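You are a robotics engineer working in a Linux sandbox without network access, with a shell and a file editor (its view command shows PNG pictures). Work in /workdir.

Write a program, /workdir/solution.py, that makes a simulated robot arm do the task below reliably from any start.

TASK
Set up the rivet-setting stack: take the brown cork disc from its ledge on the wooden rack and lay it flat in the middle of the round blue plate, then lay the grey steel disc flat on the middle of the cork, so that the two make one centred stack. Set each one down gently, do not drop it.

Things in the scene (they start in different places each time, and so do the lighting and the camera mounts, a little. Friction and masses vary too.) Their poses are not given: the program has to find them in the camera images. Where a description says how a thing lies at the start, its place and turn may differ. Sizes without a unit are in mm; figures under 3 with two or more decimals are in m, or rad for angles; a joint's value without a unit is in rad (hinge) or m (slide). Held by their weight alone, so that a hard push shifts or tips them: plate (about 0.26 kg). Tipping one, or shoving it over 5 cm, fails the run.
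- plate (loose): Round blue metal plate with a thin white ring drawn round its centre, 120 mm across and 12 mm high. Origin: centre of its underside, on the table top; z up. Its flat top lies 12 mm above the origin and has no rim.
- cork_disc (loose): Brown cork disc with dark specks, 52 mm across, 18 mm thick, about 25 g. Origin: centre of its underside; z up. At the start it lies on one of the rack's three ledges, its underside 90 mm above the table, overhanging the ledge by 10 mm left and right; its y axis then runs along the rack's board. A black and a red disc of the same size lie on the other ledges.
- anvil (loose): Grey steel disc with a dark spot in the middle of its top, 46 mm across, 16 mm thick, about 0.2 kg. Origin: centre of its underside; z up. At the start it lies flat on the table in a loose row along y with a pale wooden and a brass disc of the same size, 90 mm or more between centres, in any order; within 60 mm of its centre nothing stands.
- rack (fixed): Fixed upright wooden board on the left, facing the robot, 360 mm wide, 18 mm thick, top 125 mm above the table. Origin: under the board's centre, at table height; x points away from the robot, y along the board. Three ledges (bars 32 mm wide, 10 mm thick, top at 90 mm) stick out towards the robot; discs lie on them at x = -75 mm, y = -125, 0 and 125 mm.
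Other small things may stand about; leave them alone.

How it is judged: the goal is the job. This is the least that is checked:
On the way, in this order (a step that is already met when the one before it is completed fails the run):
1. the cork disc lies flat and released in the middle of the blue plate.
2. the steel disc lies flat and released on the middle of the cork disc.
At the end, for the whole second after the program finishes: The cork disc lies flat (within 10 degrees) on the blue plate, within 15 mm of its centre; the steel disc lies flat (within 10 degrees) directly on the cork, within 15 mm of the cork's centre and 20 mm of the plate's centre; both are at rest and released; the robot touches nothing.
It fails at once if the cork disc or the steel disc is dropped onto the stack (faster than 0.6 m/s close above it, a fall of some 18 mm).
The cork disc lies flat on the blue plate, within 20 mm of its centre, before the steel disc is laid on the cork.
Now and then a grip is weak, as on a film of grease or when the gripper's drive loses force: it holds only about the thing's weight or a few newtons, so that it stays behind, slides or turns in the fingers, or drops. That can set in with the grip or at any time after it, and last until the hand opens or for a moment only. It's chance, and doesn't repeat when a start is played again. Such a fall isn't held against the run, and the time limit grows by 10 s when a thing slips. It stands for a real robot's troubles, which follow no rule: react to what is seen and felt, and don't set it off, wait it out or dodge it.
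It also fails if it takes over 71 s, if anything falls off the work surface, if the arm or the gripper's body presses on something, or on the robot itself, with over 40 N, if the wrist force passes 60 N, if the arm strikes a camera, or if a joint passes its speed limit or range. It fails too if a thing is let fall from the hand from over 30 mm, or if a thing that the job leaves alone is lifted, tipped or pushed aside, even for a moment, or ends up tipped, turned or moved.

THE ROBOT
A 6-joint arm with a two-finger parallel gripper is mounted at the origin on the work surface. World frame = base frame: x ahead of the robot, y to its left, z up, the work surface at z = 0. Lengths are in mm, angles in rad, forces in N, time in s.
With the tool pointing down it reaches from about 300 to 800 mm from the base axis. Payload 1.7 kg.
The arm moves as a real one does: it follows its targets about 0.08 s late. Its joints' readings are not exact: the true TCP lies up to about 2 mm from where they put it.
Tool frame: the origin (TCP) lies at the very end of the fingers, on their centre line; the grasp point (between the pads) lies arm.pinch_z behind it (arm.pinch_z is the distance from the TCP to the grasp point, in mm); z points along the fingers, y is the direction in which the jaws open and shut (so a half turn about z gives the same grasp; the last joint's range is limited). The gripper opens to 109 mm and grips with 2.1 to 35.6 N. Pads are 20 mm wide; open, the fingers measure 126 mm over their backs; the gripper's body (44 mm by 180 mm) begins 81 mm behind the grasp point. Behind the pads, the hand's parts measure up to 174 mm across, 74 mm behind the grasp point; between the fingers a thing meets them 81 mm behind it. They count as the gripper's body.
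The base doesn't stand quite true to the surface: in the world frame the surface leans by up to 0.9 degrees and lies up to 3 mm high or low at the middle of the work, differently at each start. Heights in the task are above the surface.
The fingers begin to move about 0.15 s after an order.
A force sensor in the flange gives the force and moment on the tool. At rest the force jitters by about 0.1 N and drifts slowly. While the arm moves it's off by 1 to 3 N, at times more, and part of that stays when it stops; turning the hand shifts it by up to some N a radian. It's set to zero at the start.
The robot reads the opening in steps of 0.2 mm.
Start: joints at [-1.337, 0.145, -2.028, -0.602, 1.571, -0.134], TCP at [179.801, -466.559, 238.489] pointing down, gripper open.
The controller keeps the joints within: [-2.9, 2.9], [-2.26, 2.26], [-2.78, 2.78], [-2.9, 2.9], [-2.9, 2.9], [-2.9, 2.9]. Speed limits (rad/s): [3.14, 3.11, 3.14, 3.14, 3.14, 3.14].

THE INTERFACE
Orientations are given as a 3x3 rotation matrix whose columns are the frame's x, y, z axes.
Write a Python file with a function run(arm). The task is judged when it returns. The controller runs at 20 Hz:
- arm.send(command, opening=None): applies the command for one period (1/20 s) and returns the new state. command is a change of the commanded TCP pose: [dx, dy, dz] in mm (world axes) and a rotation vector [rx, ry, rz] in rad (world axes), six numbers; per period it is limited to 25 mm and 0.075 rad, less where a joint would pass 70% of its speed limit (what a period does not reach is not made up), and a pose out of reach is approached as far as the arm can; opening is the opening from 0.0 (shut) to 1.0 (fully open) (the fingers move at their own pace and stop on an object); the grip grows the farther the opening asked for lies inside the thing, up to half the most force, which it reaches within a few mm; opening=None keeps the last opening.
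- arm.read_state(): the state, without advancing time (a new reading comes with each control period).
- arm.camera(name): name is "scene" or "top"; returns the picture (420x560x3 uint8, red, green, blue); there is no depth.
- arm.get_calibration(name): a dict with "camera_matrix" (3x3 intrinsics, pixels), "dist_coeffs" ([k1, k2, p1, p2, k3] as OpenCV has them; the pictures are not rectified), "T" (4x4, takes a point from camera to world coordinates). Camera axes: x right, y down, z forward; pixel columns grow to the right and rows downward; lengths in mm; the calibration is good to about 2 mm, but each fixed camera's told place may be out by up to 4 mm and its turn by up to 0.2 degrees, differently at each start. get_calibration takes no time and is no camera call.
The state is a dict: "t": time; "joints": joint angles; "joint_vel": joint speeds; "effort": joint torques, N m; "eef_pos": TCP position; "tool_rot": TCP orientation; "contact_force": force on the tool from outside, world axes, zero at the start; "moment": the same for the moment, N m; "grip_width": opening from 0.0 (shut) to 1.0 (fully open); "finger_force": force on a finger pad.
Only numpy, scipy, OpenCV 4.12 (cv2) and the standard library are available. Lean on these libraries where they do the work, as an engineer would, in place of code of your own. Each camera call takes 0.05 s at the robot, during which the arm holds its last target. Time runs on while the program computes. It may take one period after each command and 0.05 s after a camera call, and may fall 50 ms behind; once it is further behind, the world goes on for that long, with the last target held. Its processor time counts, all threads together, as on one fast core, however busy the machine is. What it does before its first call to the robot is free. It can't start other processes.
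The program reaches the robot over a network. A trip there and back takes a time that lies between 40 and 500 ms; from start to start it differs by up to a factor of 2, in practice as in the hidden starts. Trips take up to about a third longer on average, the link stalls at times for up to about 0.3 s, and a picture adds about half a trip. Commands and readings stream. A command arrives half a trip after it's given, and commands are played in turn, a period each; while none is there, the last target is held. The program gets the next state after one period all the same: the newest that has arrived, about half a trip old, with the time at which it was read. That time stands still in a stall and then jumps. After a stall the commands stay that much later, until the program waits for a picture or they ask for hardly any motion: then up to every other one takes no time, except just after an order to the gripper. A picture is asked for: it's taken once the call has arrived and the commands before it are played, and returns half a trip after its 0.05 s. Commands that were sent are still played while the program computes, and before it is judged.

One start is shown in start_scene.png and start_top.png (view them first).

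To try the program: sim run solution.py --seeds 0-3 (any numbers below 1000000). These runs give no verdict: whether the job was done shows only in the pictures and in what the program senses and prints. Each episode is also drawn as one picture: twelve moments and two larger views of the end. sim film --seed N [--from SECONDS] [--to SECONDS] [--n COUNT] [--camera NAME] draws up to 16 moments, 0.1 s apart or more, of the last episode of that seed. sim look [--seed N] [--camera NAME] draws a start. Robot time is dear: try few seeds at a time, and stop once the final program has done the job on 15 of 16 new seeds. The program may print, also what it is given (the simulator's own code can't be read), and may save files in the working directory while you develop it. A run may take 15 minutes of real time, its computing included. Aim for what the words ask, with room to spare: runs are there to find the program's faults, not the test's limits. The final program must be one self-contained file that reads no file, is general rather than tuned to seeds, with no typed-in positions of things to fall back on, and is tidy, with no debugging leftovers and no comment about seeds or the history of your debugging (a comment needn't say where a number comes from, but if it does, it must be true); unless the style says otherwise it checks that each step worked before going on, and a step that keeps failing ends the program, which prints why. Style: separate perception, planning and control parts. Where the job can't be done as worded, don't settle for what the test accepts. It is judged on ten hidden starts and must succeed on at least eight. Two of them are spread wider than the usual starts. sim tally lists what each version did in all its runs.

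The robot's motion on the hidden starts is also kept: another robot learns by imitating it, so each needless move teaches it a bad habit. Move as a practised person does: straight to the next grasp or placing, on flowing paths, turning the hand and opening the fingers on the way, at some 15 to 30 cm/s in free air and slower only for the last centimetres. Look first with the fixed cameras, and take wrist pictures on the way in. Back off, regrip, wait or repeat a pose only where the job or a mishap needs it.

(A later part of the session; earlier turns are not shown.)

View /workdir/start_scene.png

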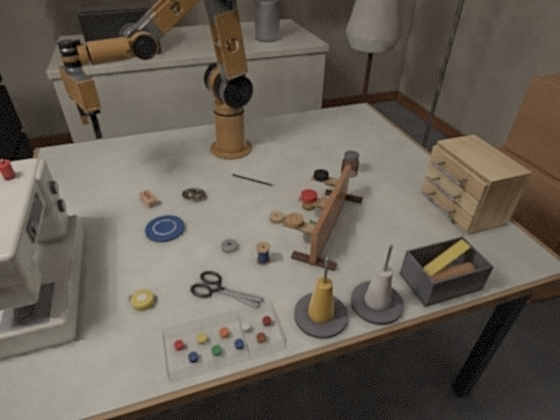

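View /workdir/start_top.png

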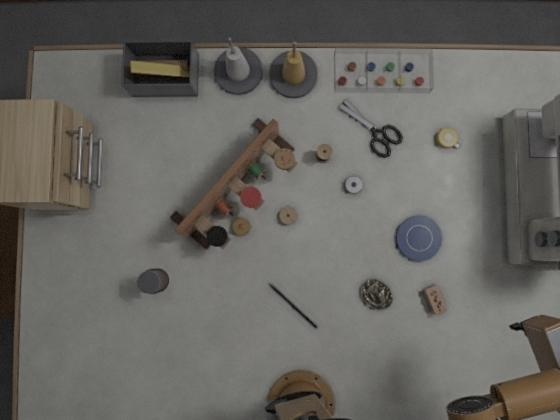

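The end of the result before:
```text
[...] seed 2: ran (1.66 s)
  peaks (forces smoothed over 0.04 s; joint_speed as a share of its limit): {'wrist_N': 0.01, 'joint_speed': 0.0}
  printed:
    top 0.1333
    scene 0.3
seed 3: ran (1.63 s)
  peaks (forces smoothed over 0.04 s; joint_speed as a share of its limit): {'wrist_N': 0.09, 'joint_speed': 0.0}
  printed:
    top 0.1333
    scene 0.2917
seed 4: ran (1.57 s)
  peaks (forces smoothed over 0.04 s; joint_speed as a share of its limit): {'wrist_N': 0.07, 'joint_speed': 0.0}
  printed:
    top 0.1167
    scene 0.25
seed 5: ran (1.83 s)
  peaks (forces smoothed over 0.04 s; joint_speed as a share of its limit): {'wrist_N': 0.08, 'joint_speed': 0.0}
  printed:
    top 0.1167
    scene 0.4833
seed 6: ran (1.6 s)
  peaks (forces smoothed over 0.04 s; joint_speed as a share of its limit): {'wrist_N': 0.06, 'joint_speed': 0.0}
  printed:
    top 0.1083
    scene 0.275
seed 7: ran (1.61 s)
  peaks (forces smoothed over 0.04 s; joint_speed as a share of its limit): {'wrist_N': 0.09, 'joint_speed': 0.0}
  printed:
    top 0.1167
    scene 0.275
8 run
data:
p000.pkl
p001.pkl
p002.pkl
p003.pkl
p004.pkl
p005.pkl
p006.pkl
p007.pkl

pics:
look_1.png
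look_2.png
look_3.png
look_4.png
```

```bash
cd /workdir; python3 -c "
import cv2,pickle,glob,numpy as np
np.set_printoptions(precision=3,suppress=True)
D=[pickle.load(open(f,'rb')) for f in sorted(glob.glob('data/p*.pkl'))]
for c in ('top','scene'):
  im=[d[c][...,::-1] for d in D]; im.append(im[0]*0)
  cv2.imwrite('/tmp/%s.png'%c,np.vstack([np.hstack(im[i:i+3]) for i in (0,3,6)]))
  for d in D: print(d['cal_'+c]['T'][:3,3],d['cal_'+c]['T'][:3,2],d['cal_'+c]['camera_matrix'][0],d['cal_'+c]['dist_coeffs'])
"
```

View /tmp/top.png

View /tmp/scene.png

```text
[ 404.615   21.599 1240.043] [ 0.091 -0.001 -0.996] [469.186   0.    285.925] [-0.058  0.     0.     0.     0.   ]
[ 393.673   16.209 1239.365] [ 0.083  0.015 -0.996] [469.186   0.    285.925] [-0.058  0.     0.     0.     0.   ]
[ 395.614   25.571 1241.164] [ 0.101 -0.015 -0.995] [469.186   0.    285.925] [-0.058  0.     0.     0.     0.   ]
[ 404.562    0.586 1218.778] [ 0.094  0.006 -0.996] [469.186   0.    285.925] [-0.058  0.     0.     0.     0.   ]
[ 400.839   11.063 1247.075] [ 0.098  0.013 -0.995] [469.186   0.    285.925] [-0.058  0.     0.     0.     0.   ]
[ 398.47    17.225 1229.422] [ 0.088 -0.006 -0.996] [469.186   0.    285.925] [-0.058  0.     0.     0.     0.   ]
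[ 439.36     3.362 1234.293] [ 0.066  0.002 -0.998] [469.186   0.    285.925] [-0.058  0.     0.     0.     0.   ]
[ 377.922   -2.682 1222.709] [ 0.111  0.029 -0.993] [469.186   0.    285.925] [-0.058  0.     0.     0.     0.   ]
[1405.36  -292.376  779.769] [-0.757  0.271 -0.594] [391.654   0.    277.505] [-0.014  0.     0.     0.     0.   ]
[1399.987 -285.913  825.88 ] [-0.736  0.244 -0.631] [391.654   0.    277.505] [-0.014  0.     0.     0.     0.   ]
[1411.481 -274.953  813.766] [-0.748  0.235 -0.621] [391.654   0.    277.505] [-0.014  0.     0.     0.     0.   ]
[1393.905 -277.94   827.227] [-0.742  0.249 -0.623] [391.654   0.    277.505] [-0.014  0.     0.     0.     0.   ]
[1417.152 -254.529  809.748] [-0.765  0.241 -0.598] [391.654   0.    277.505] [-0.014  0.     0.     0.     0.   ]
[1399.285 -294.949  808.839] [-0.746  0.262 -0.613] [391.654   0.    277.505] [-0.014  0.     0.     0.     0.   ]
[1403.607 -280.636  812.133] [-0.749  0.259 -0.61 ] [391.654   0.    277.505] [-0.014  0.     0.     0.     0.   ]
[1382.899 -299.5    793.231] [-0.745  0.261 -0.613] [391.654   0.    277.505] [-0.014  0.     0.     0.     0.   ]
```

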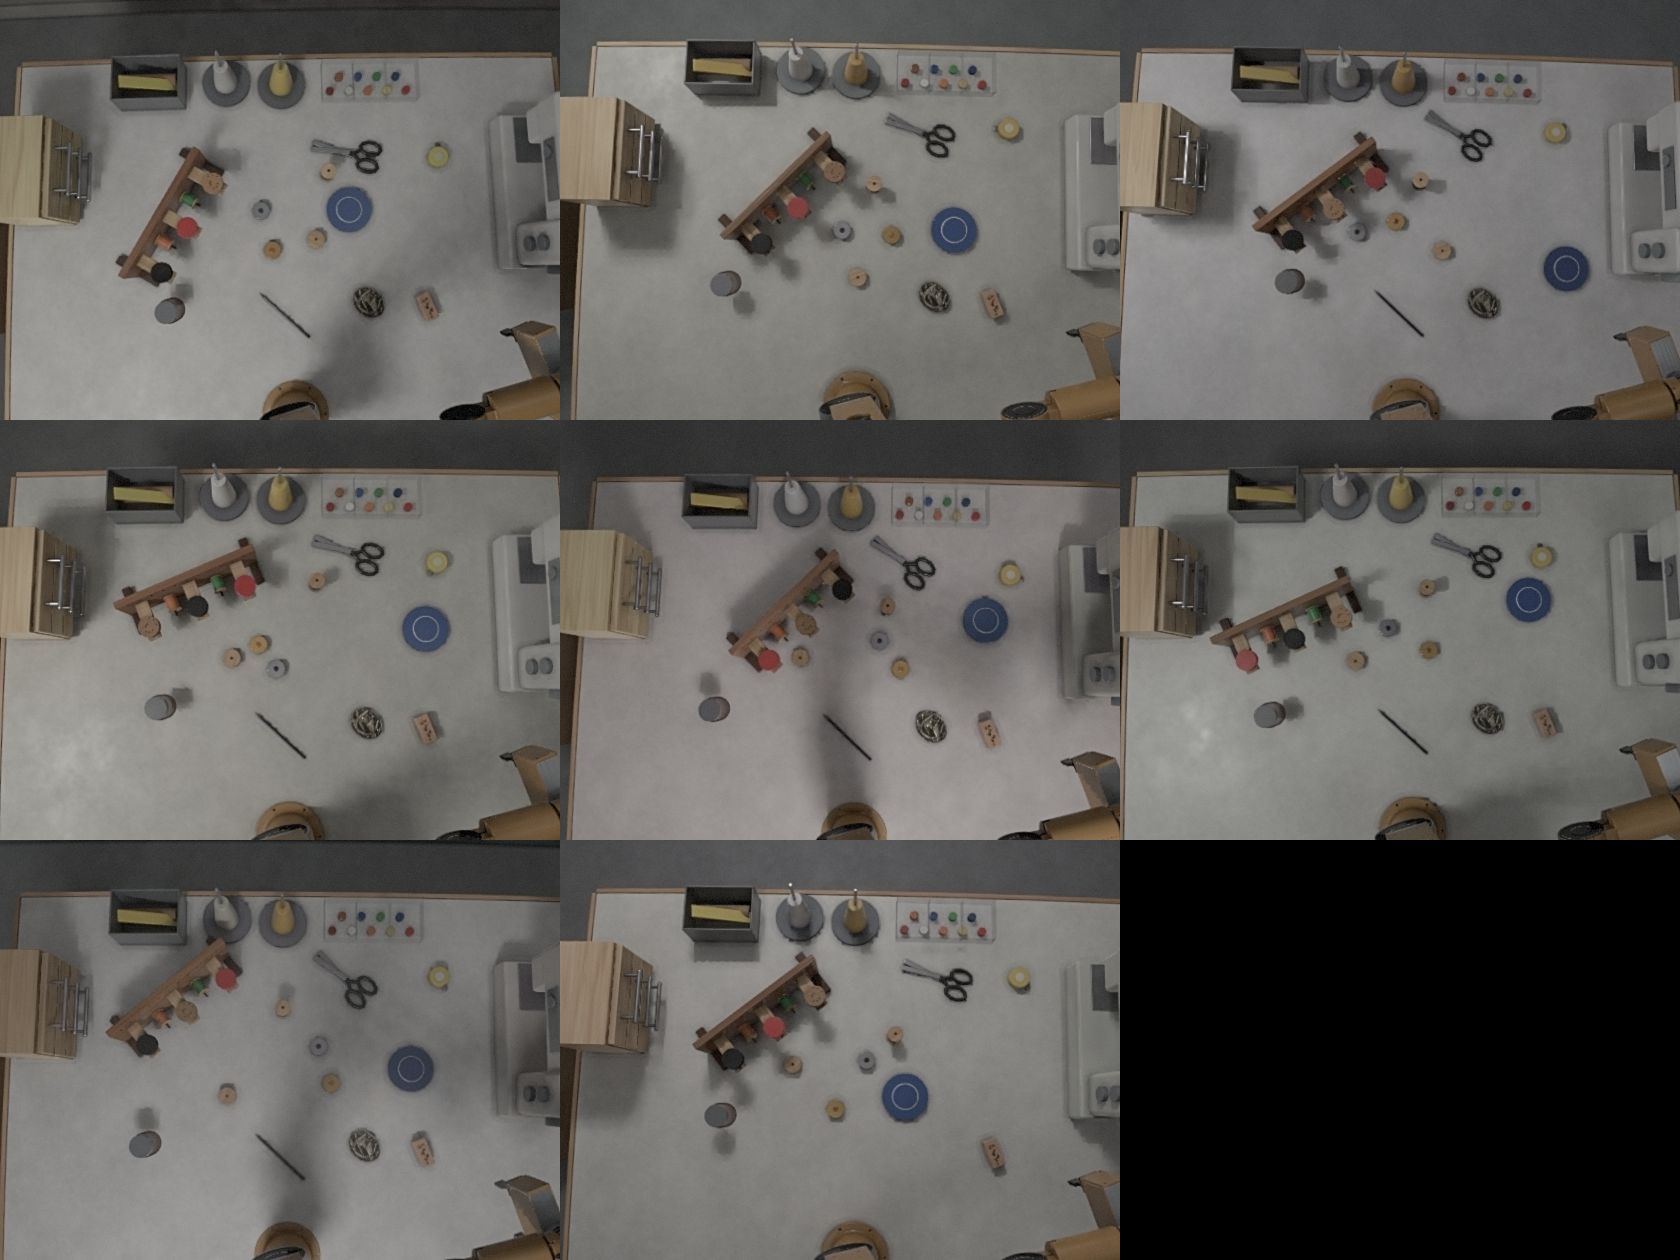

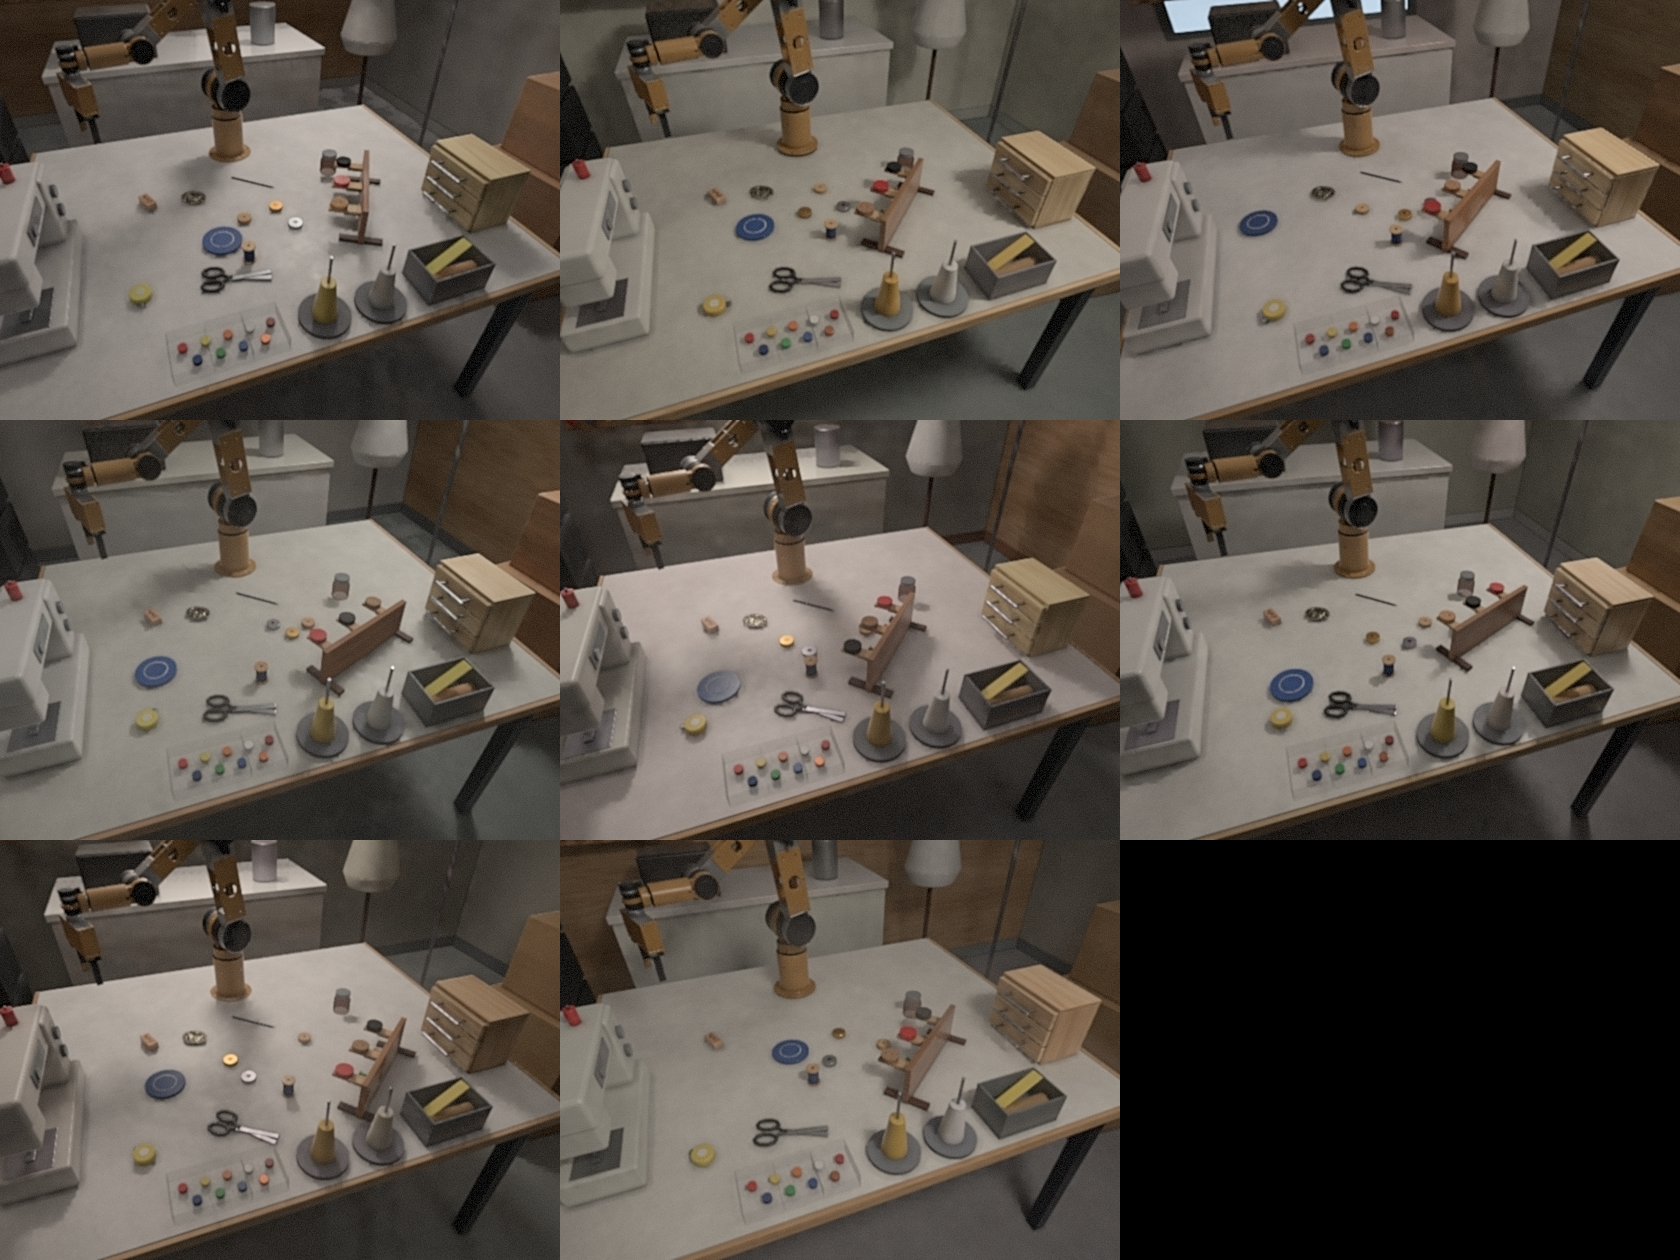

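```bash
cd /workdir; mkdir -p looks; for s in $(seq 100 147); do f=$(sim look --seed $s --camera top | awk '{print $2}'); mv $f looks/top_$s.png; done; ls looks | wc -l
cat > /tmp/r.py <<'E'
import cv2,pickle,glob,numpy as np
D=[pickle.load(open(f,'rb')) for f in sorted(glob.glob('data/p*.pkl'))]
def rect(d,c,z,x0,x1,y0,y1,res):
    cal=d['cal_'+c];T=np.linalg.inv(cal['T'])
    X,Y=np.meshgrid(np.arange(x1,x0,-res),np.arange(y1,y0,-res),indexing='ij')
    P=np.stack([X,Y,X*0+z],-1).reshape(-1,3)
    uv=cv2.projectPoints(P.astype(float),cv2.Rodrigues(T[:3,:3])[0],T[:3,3],cal['camera_matrix'],cal['dist_coeffs'])[0].reshape(*X.shape,2).astype(np.float32)
    return cv2.remap(d[c][...,::-1],uv,None,cv2.INTER_CUBIC)
im=[rect(d,'top',108,300,800,-50,500,1) for d in D[:6]]
cv2.imwrite('/tmp/a.png',np.vstack([np.hstack(im[:3]),np.hstack(im[3:])]))
im=[rect(d,'top',12,-50,110,-110,110,.5) for d in D]+[rect(d,'scene',12,-50,110,-110,110,.5) for d in D]
cv2.imwrite('/tmp/b.png',np.vstack([np.hstack(im[i:i+4]) for i in (0,4,8,12)]))
im=[cv2.imread(f)[70:350,60:560] for f in sorted(glob.glob('looks/top*'))[:24]]
cv2.imwrite('/tmp/c.png',np.vstack([np.hstack(im[i:i+4]) for i in range(0,24,4)]))
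E
python3 /tmp/r.py
```

View /tmp/a.png

View /tmp/b.png

View /tmp/c.png

```text
48
```

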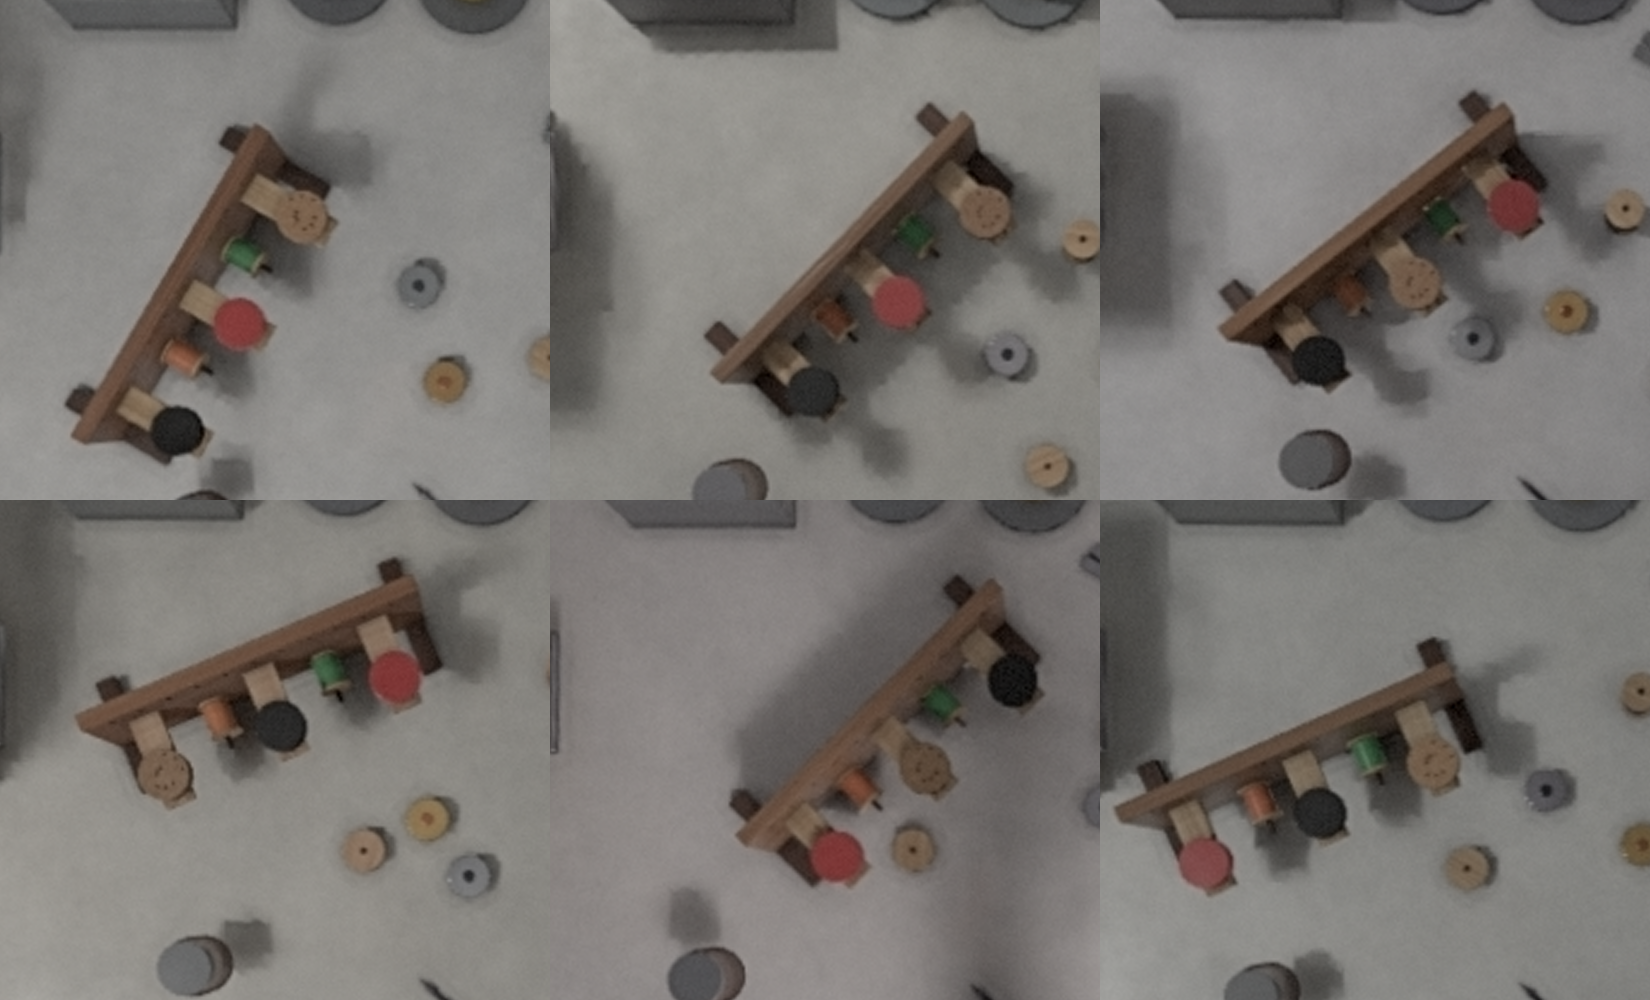

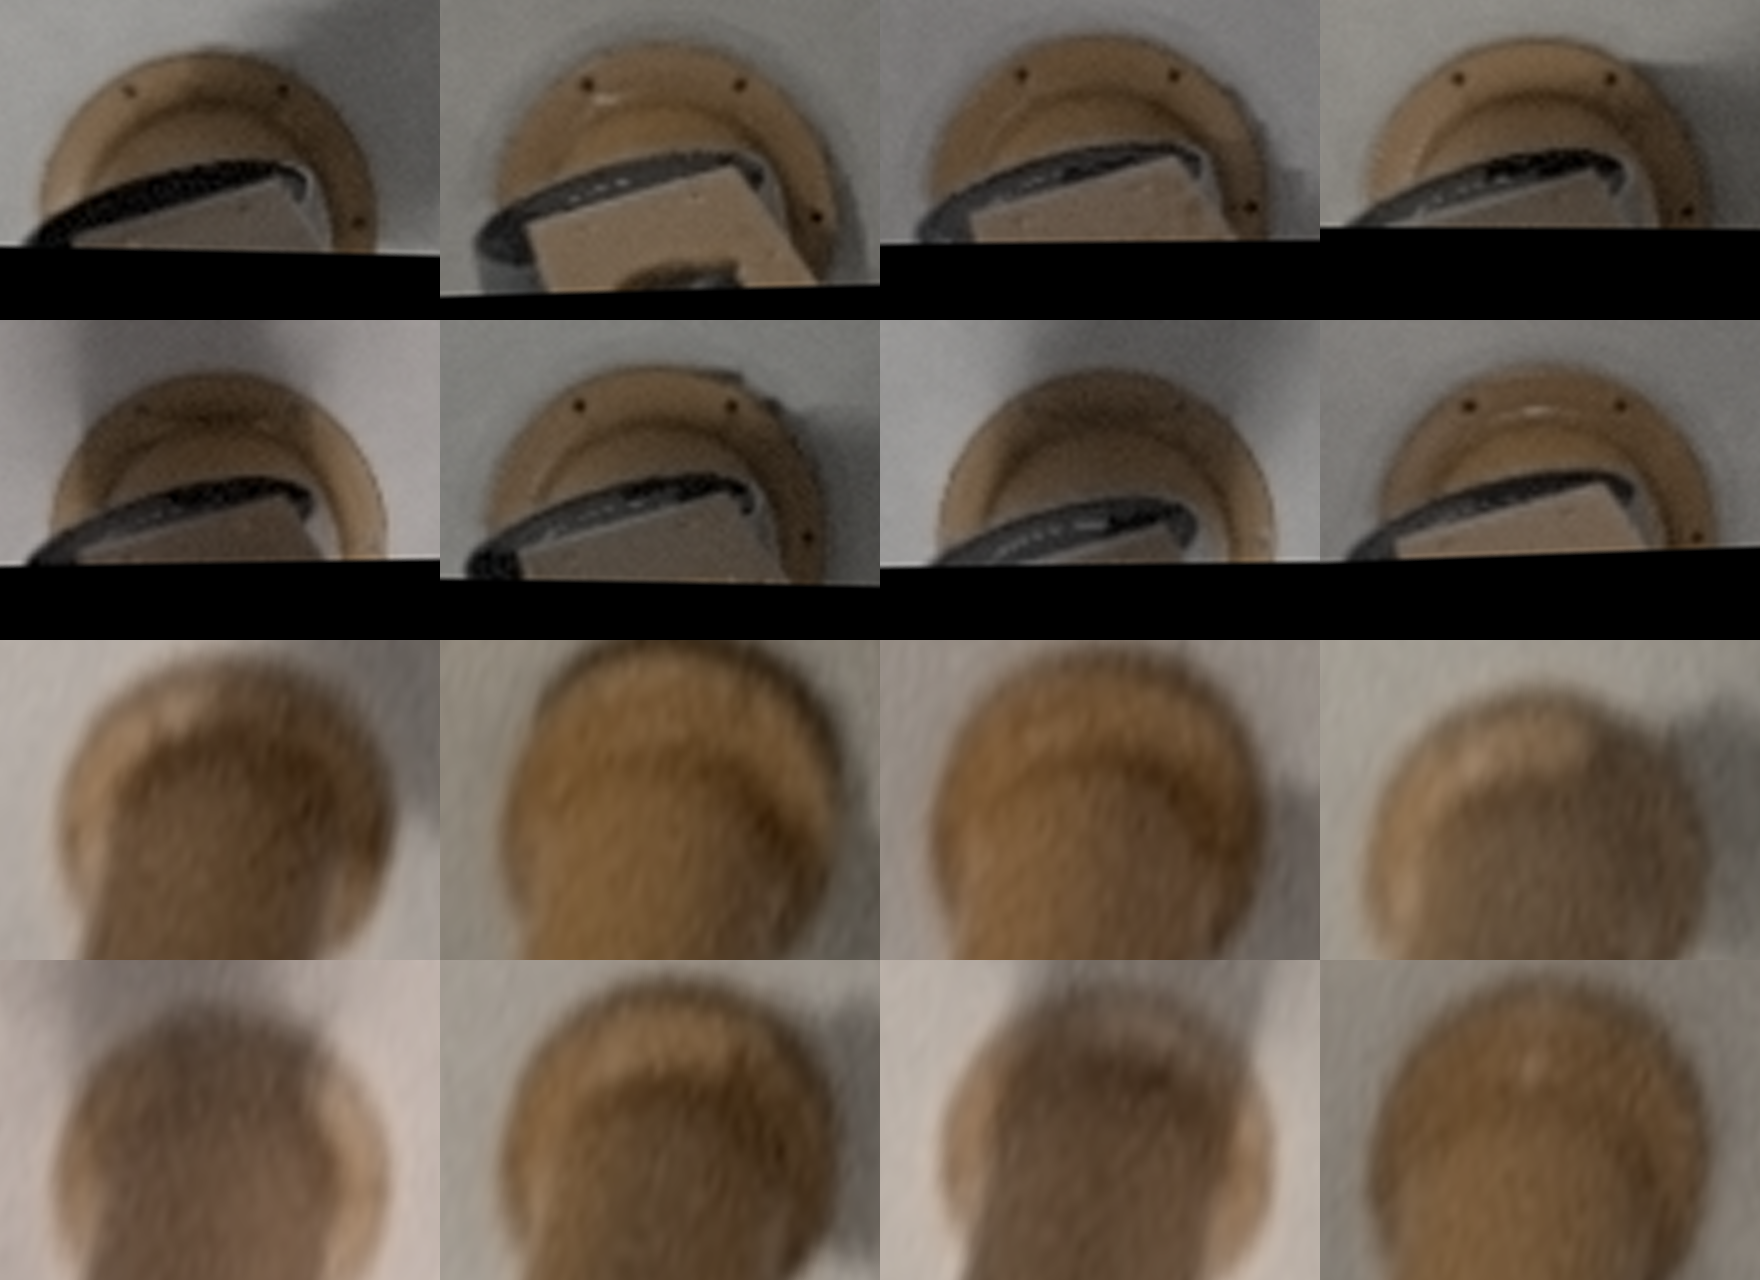

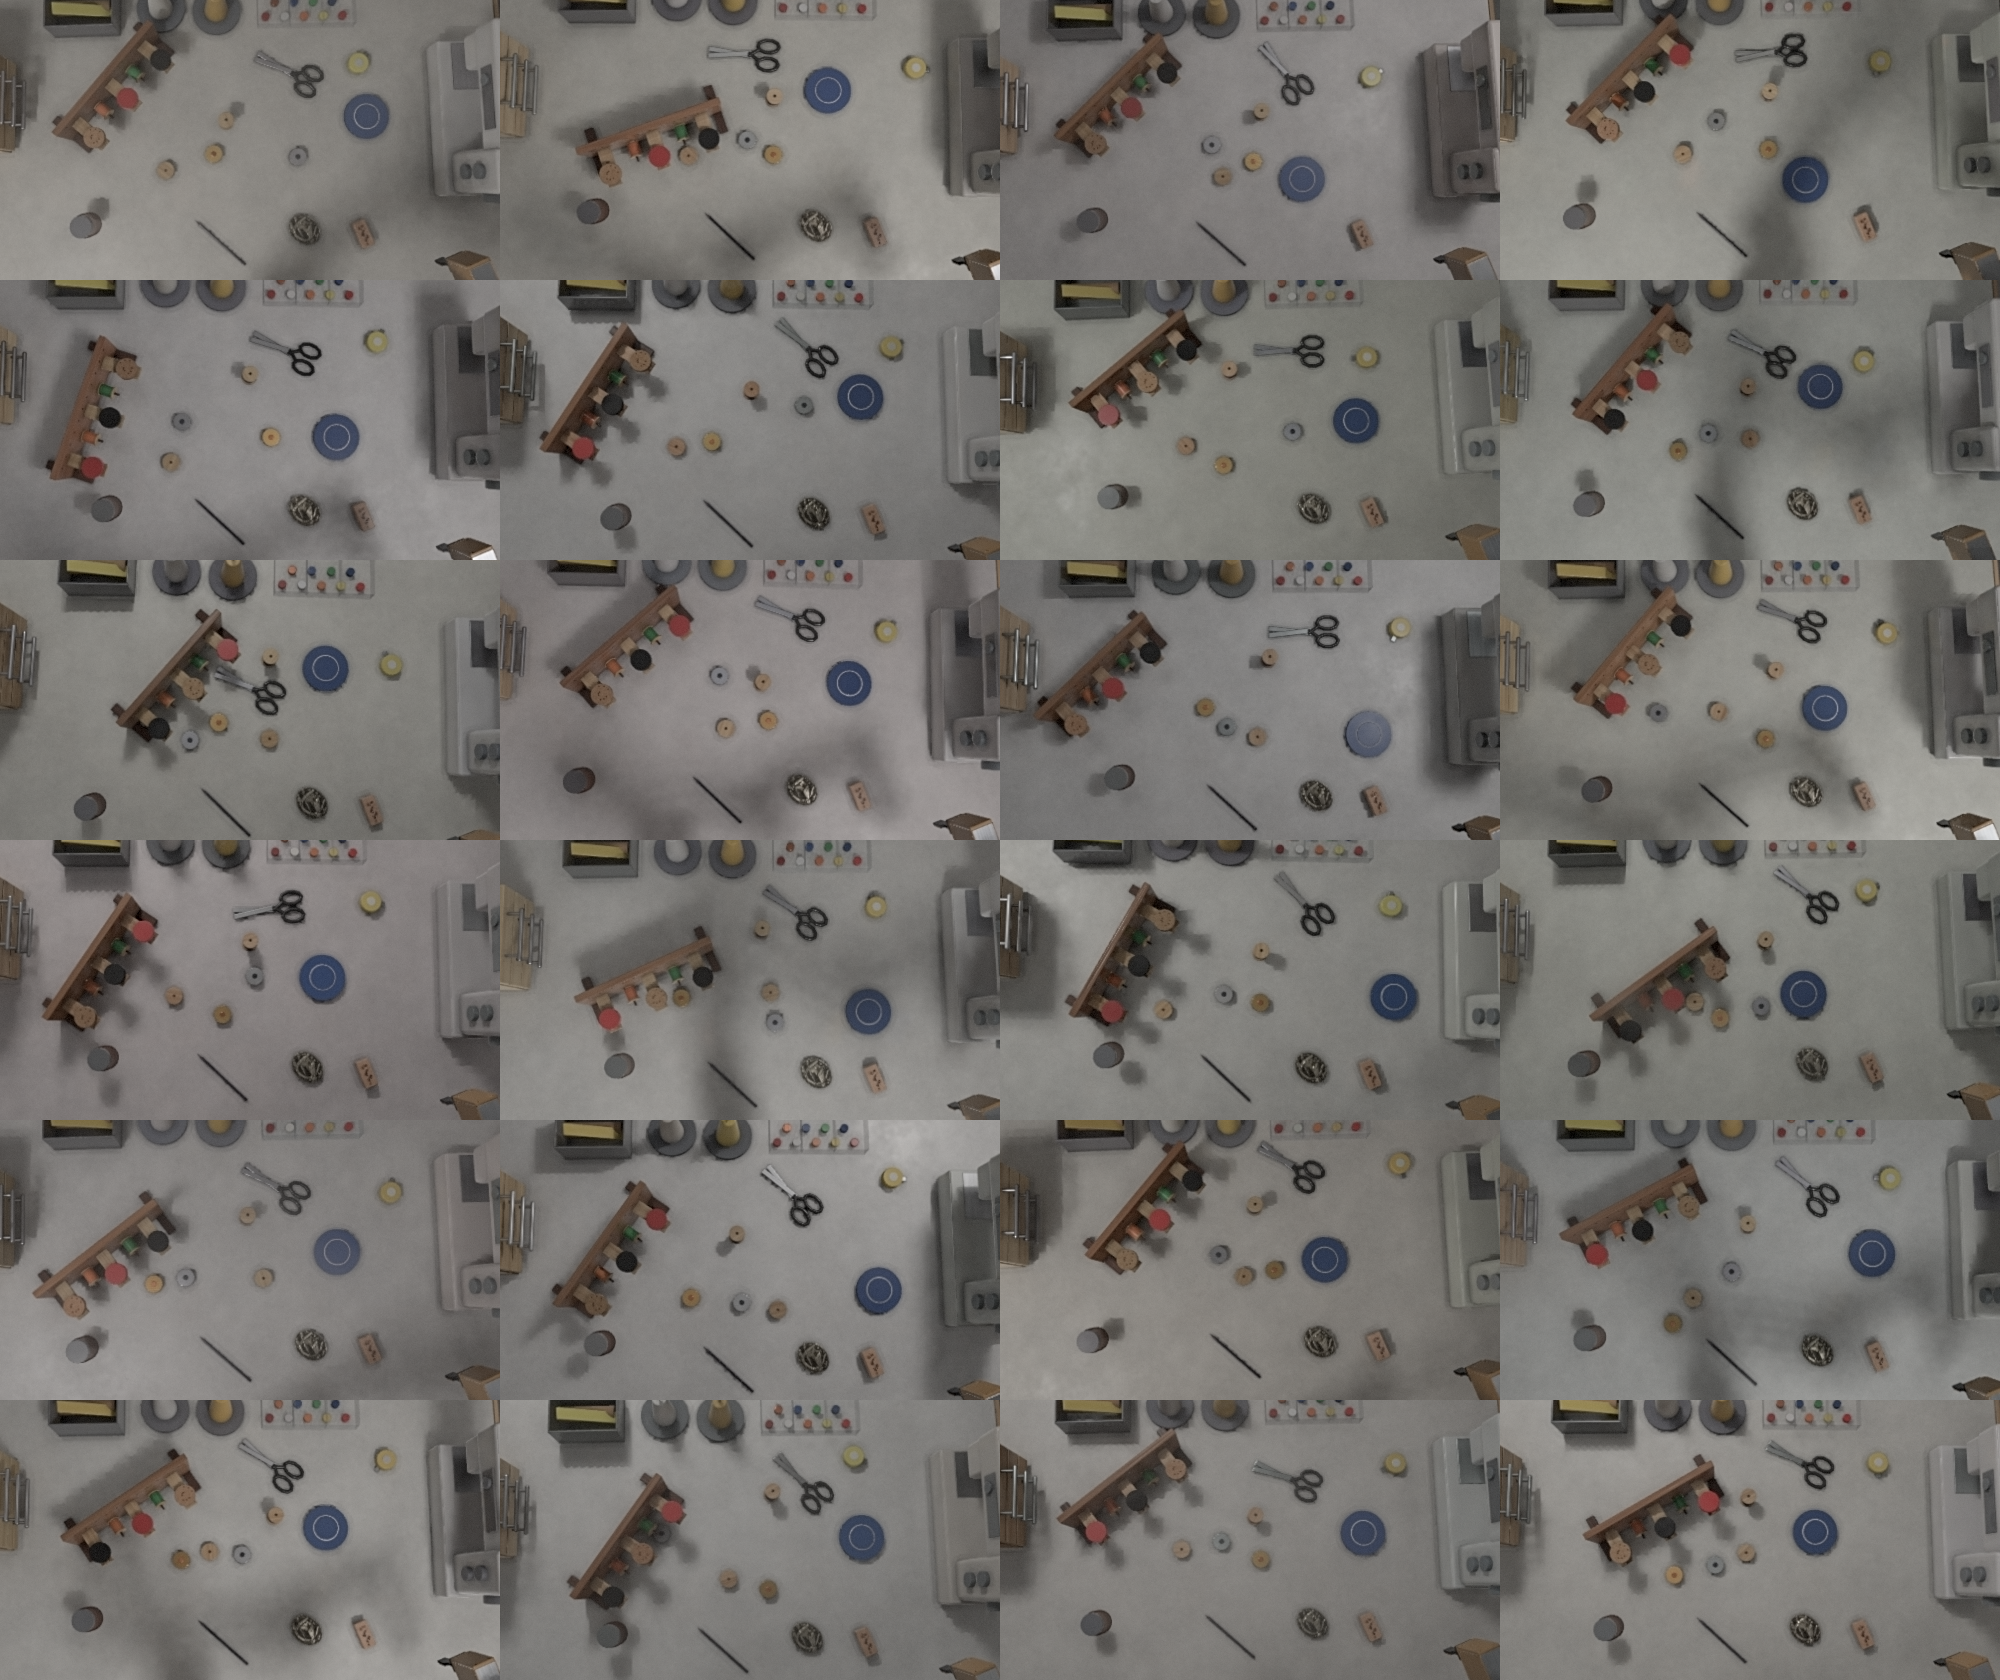

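```bash
cd /workdir; f=$(sim look --seed 121 --camera scene | awk '{print $2}'); mv $f looks/scene_121.png; python3 -c "
import cv2,glob,numpy as np
im=[cv2.imread(f)[70:350,60:560] for f in sorted(glob.glob('looks/top*'))[24:]]
cv2.imwrite('/tmp/c.png',np.vstack([np.hstack(im[i:i+4]) for i in range(0,24,4)]))
a=cv2.imread('looks/top_121.png')[130:290,120:280];b=cv2.imread('looks/scene_121.png')[130:290,250:410]
cv2.imwrite('/tmp/a.png',cv2.resize(np.hstack([a,b]),None,fx=5,fy=5,interpolation=cv2.INTER_CUBIC))"
```

View /tmp/a.png

View /tmp/c.png

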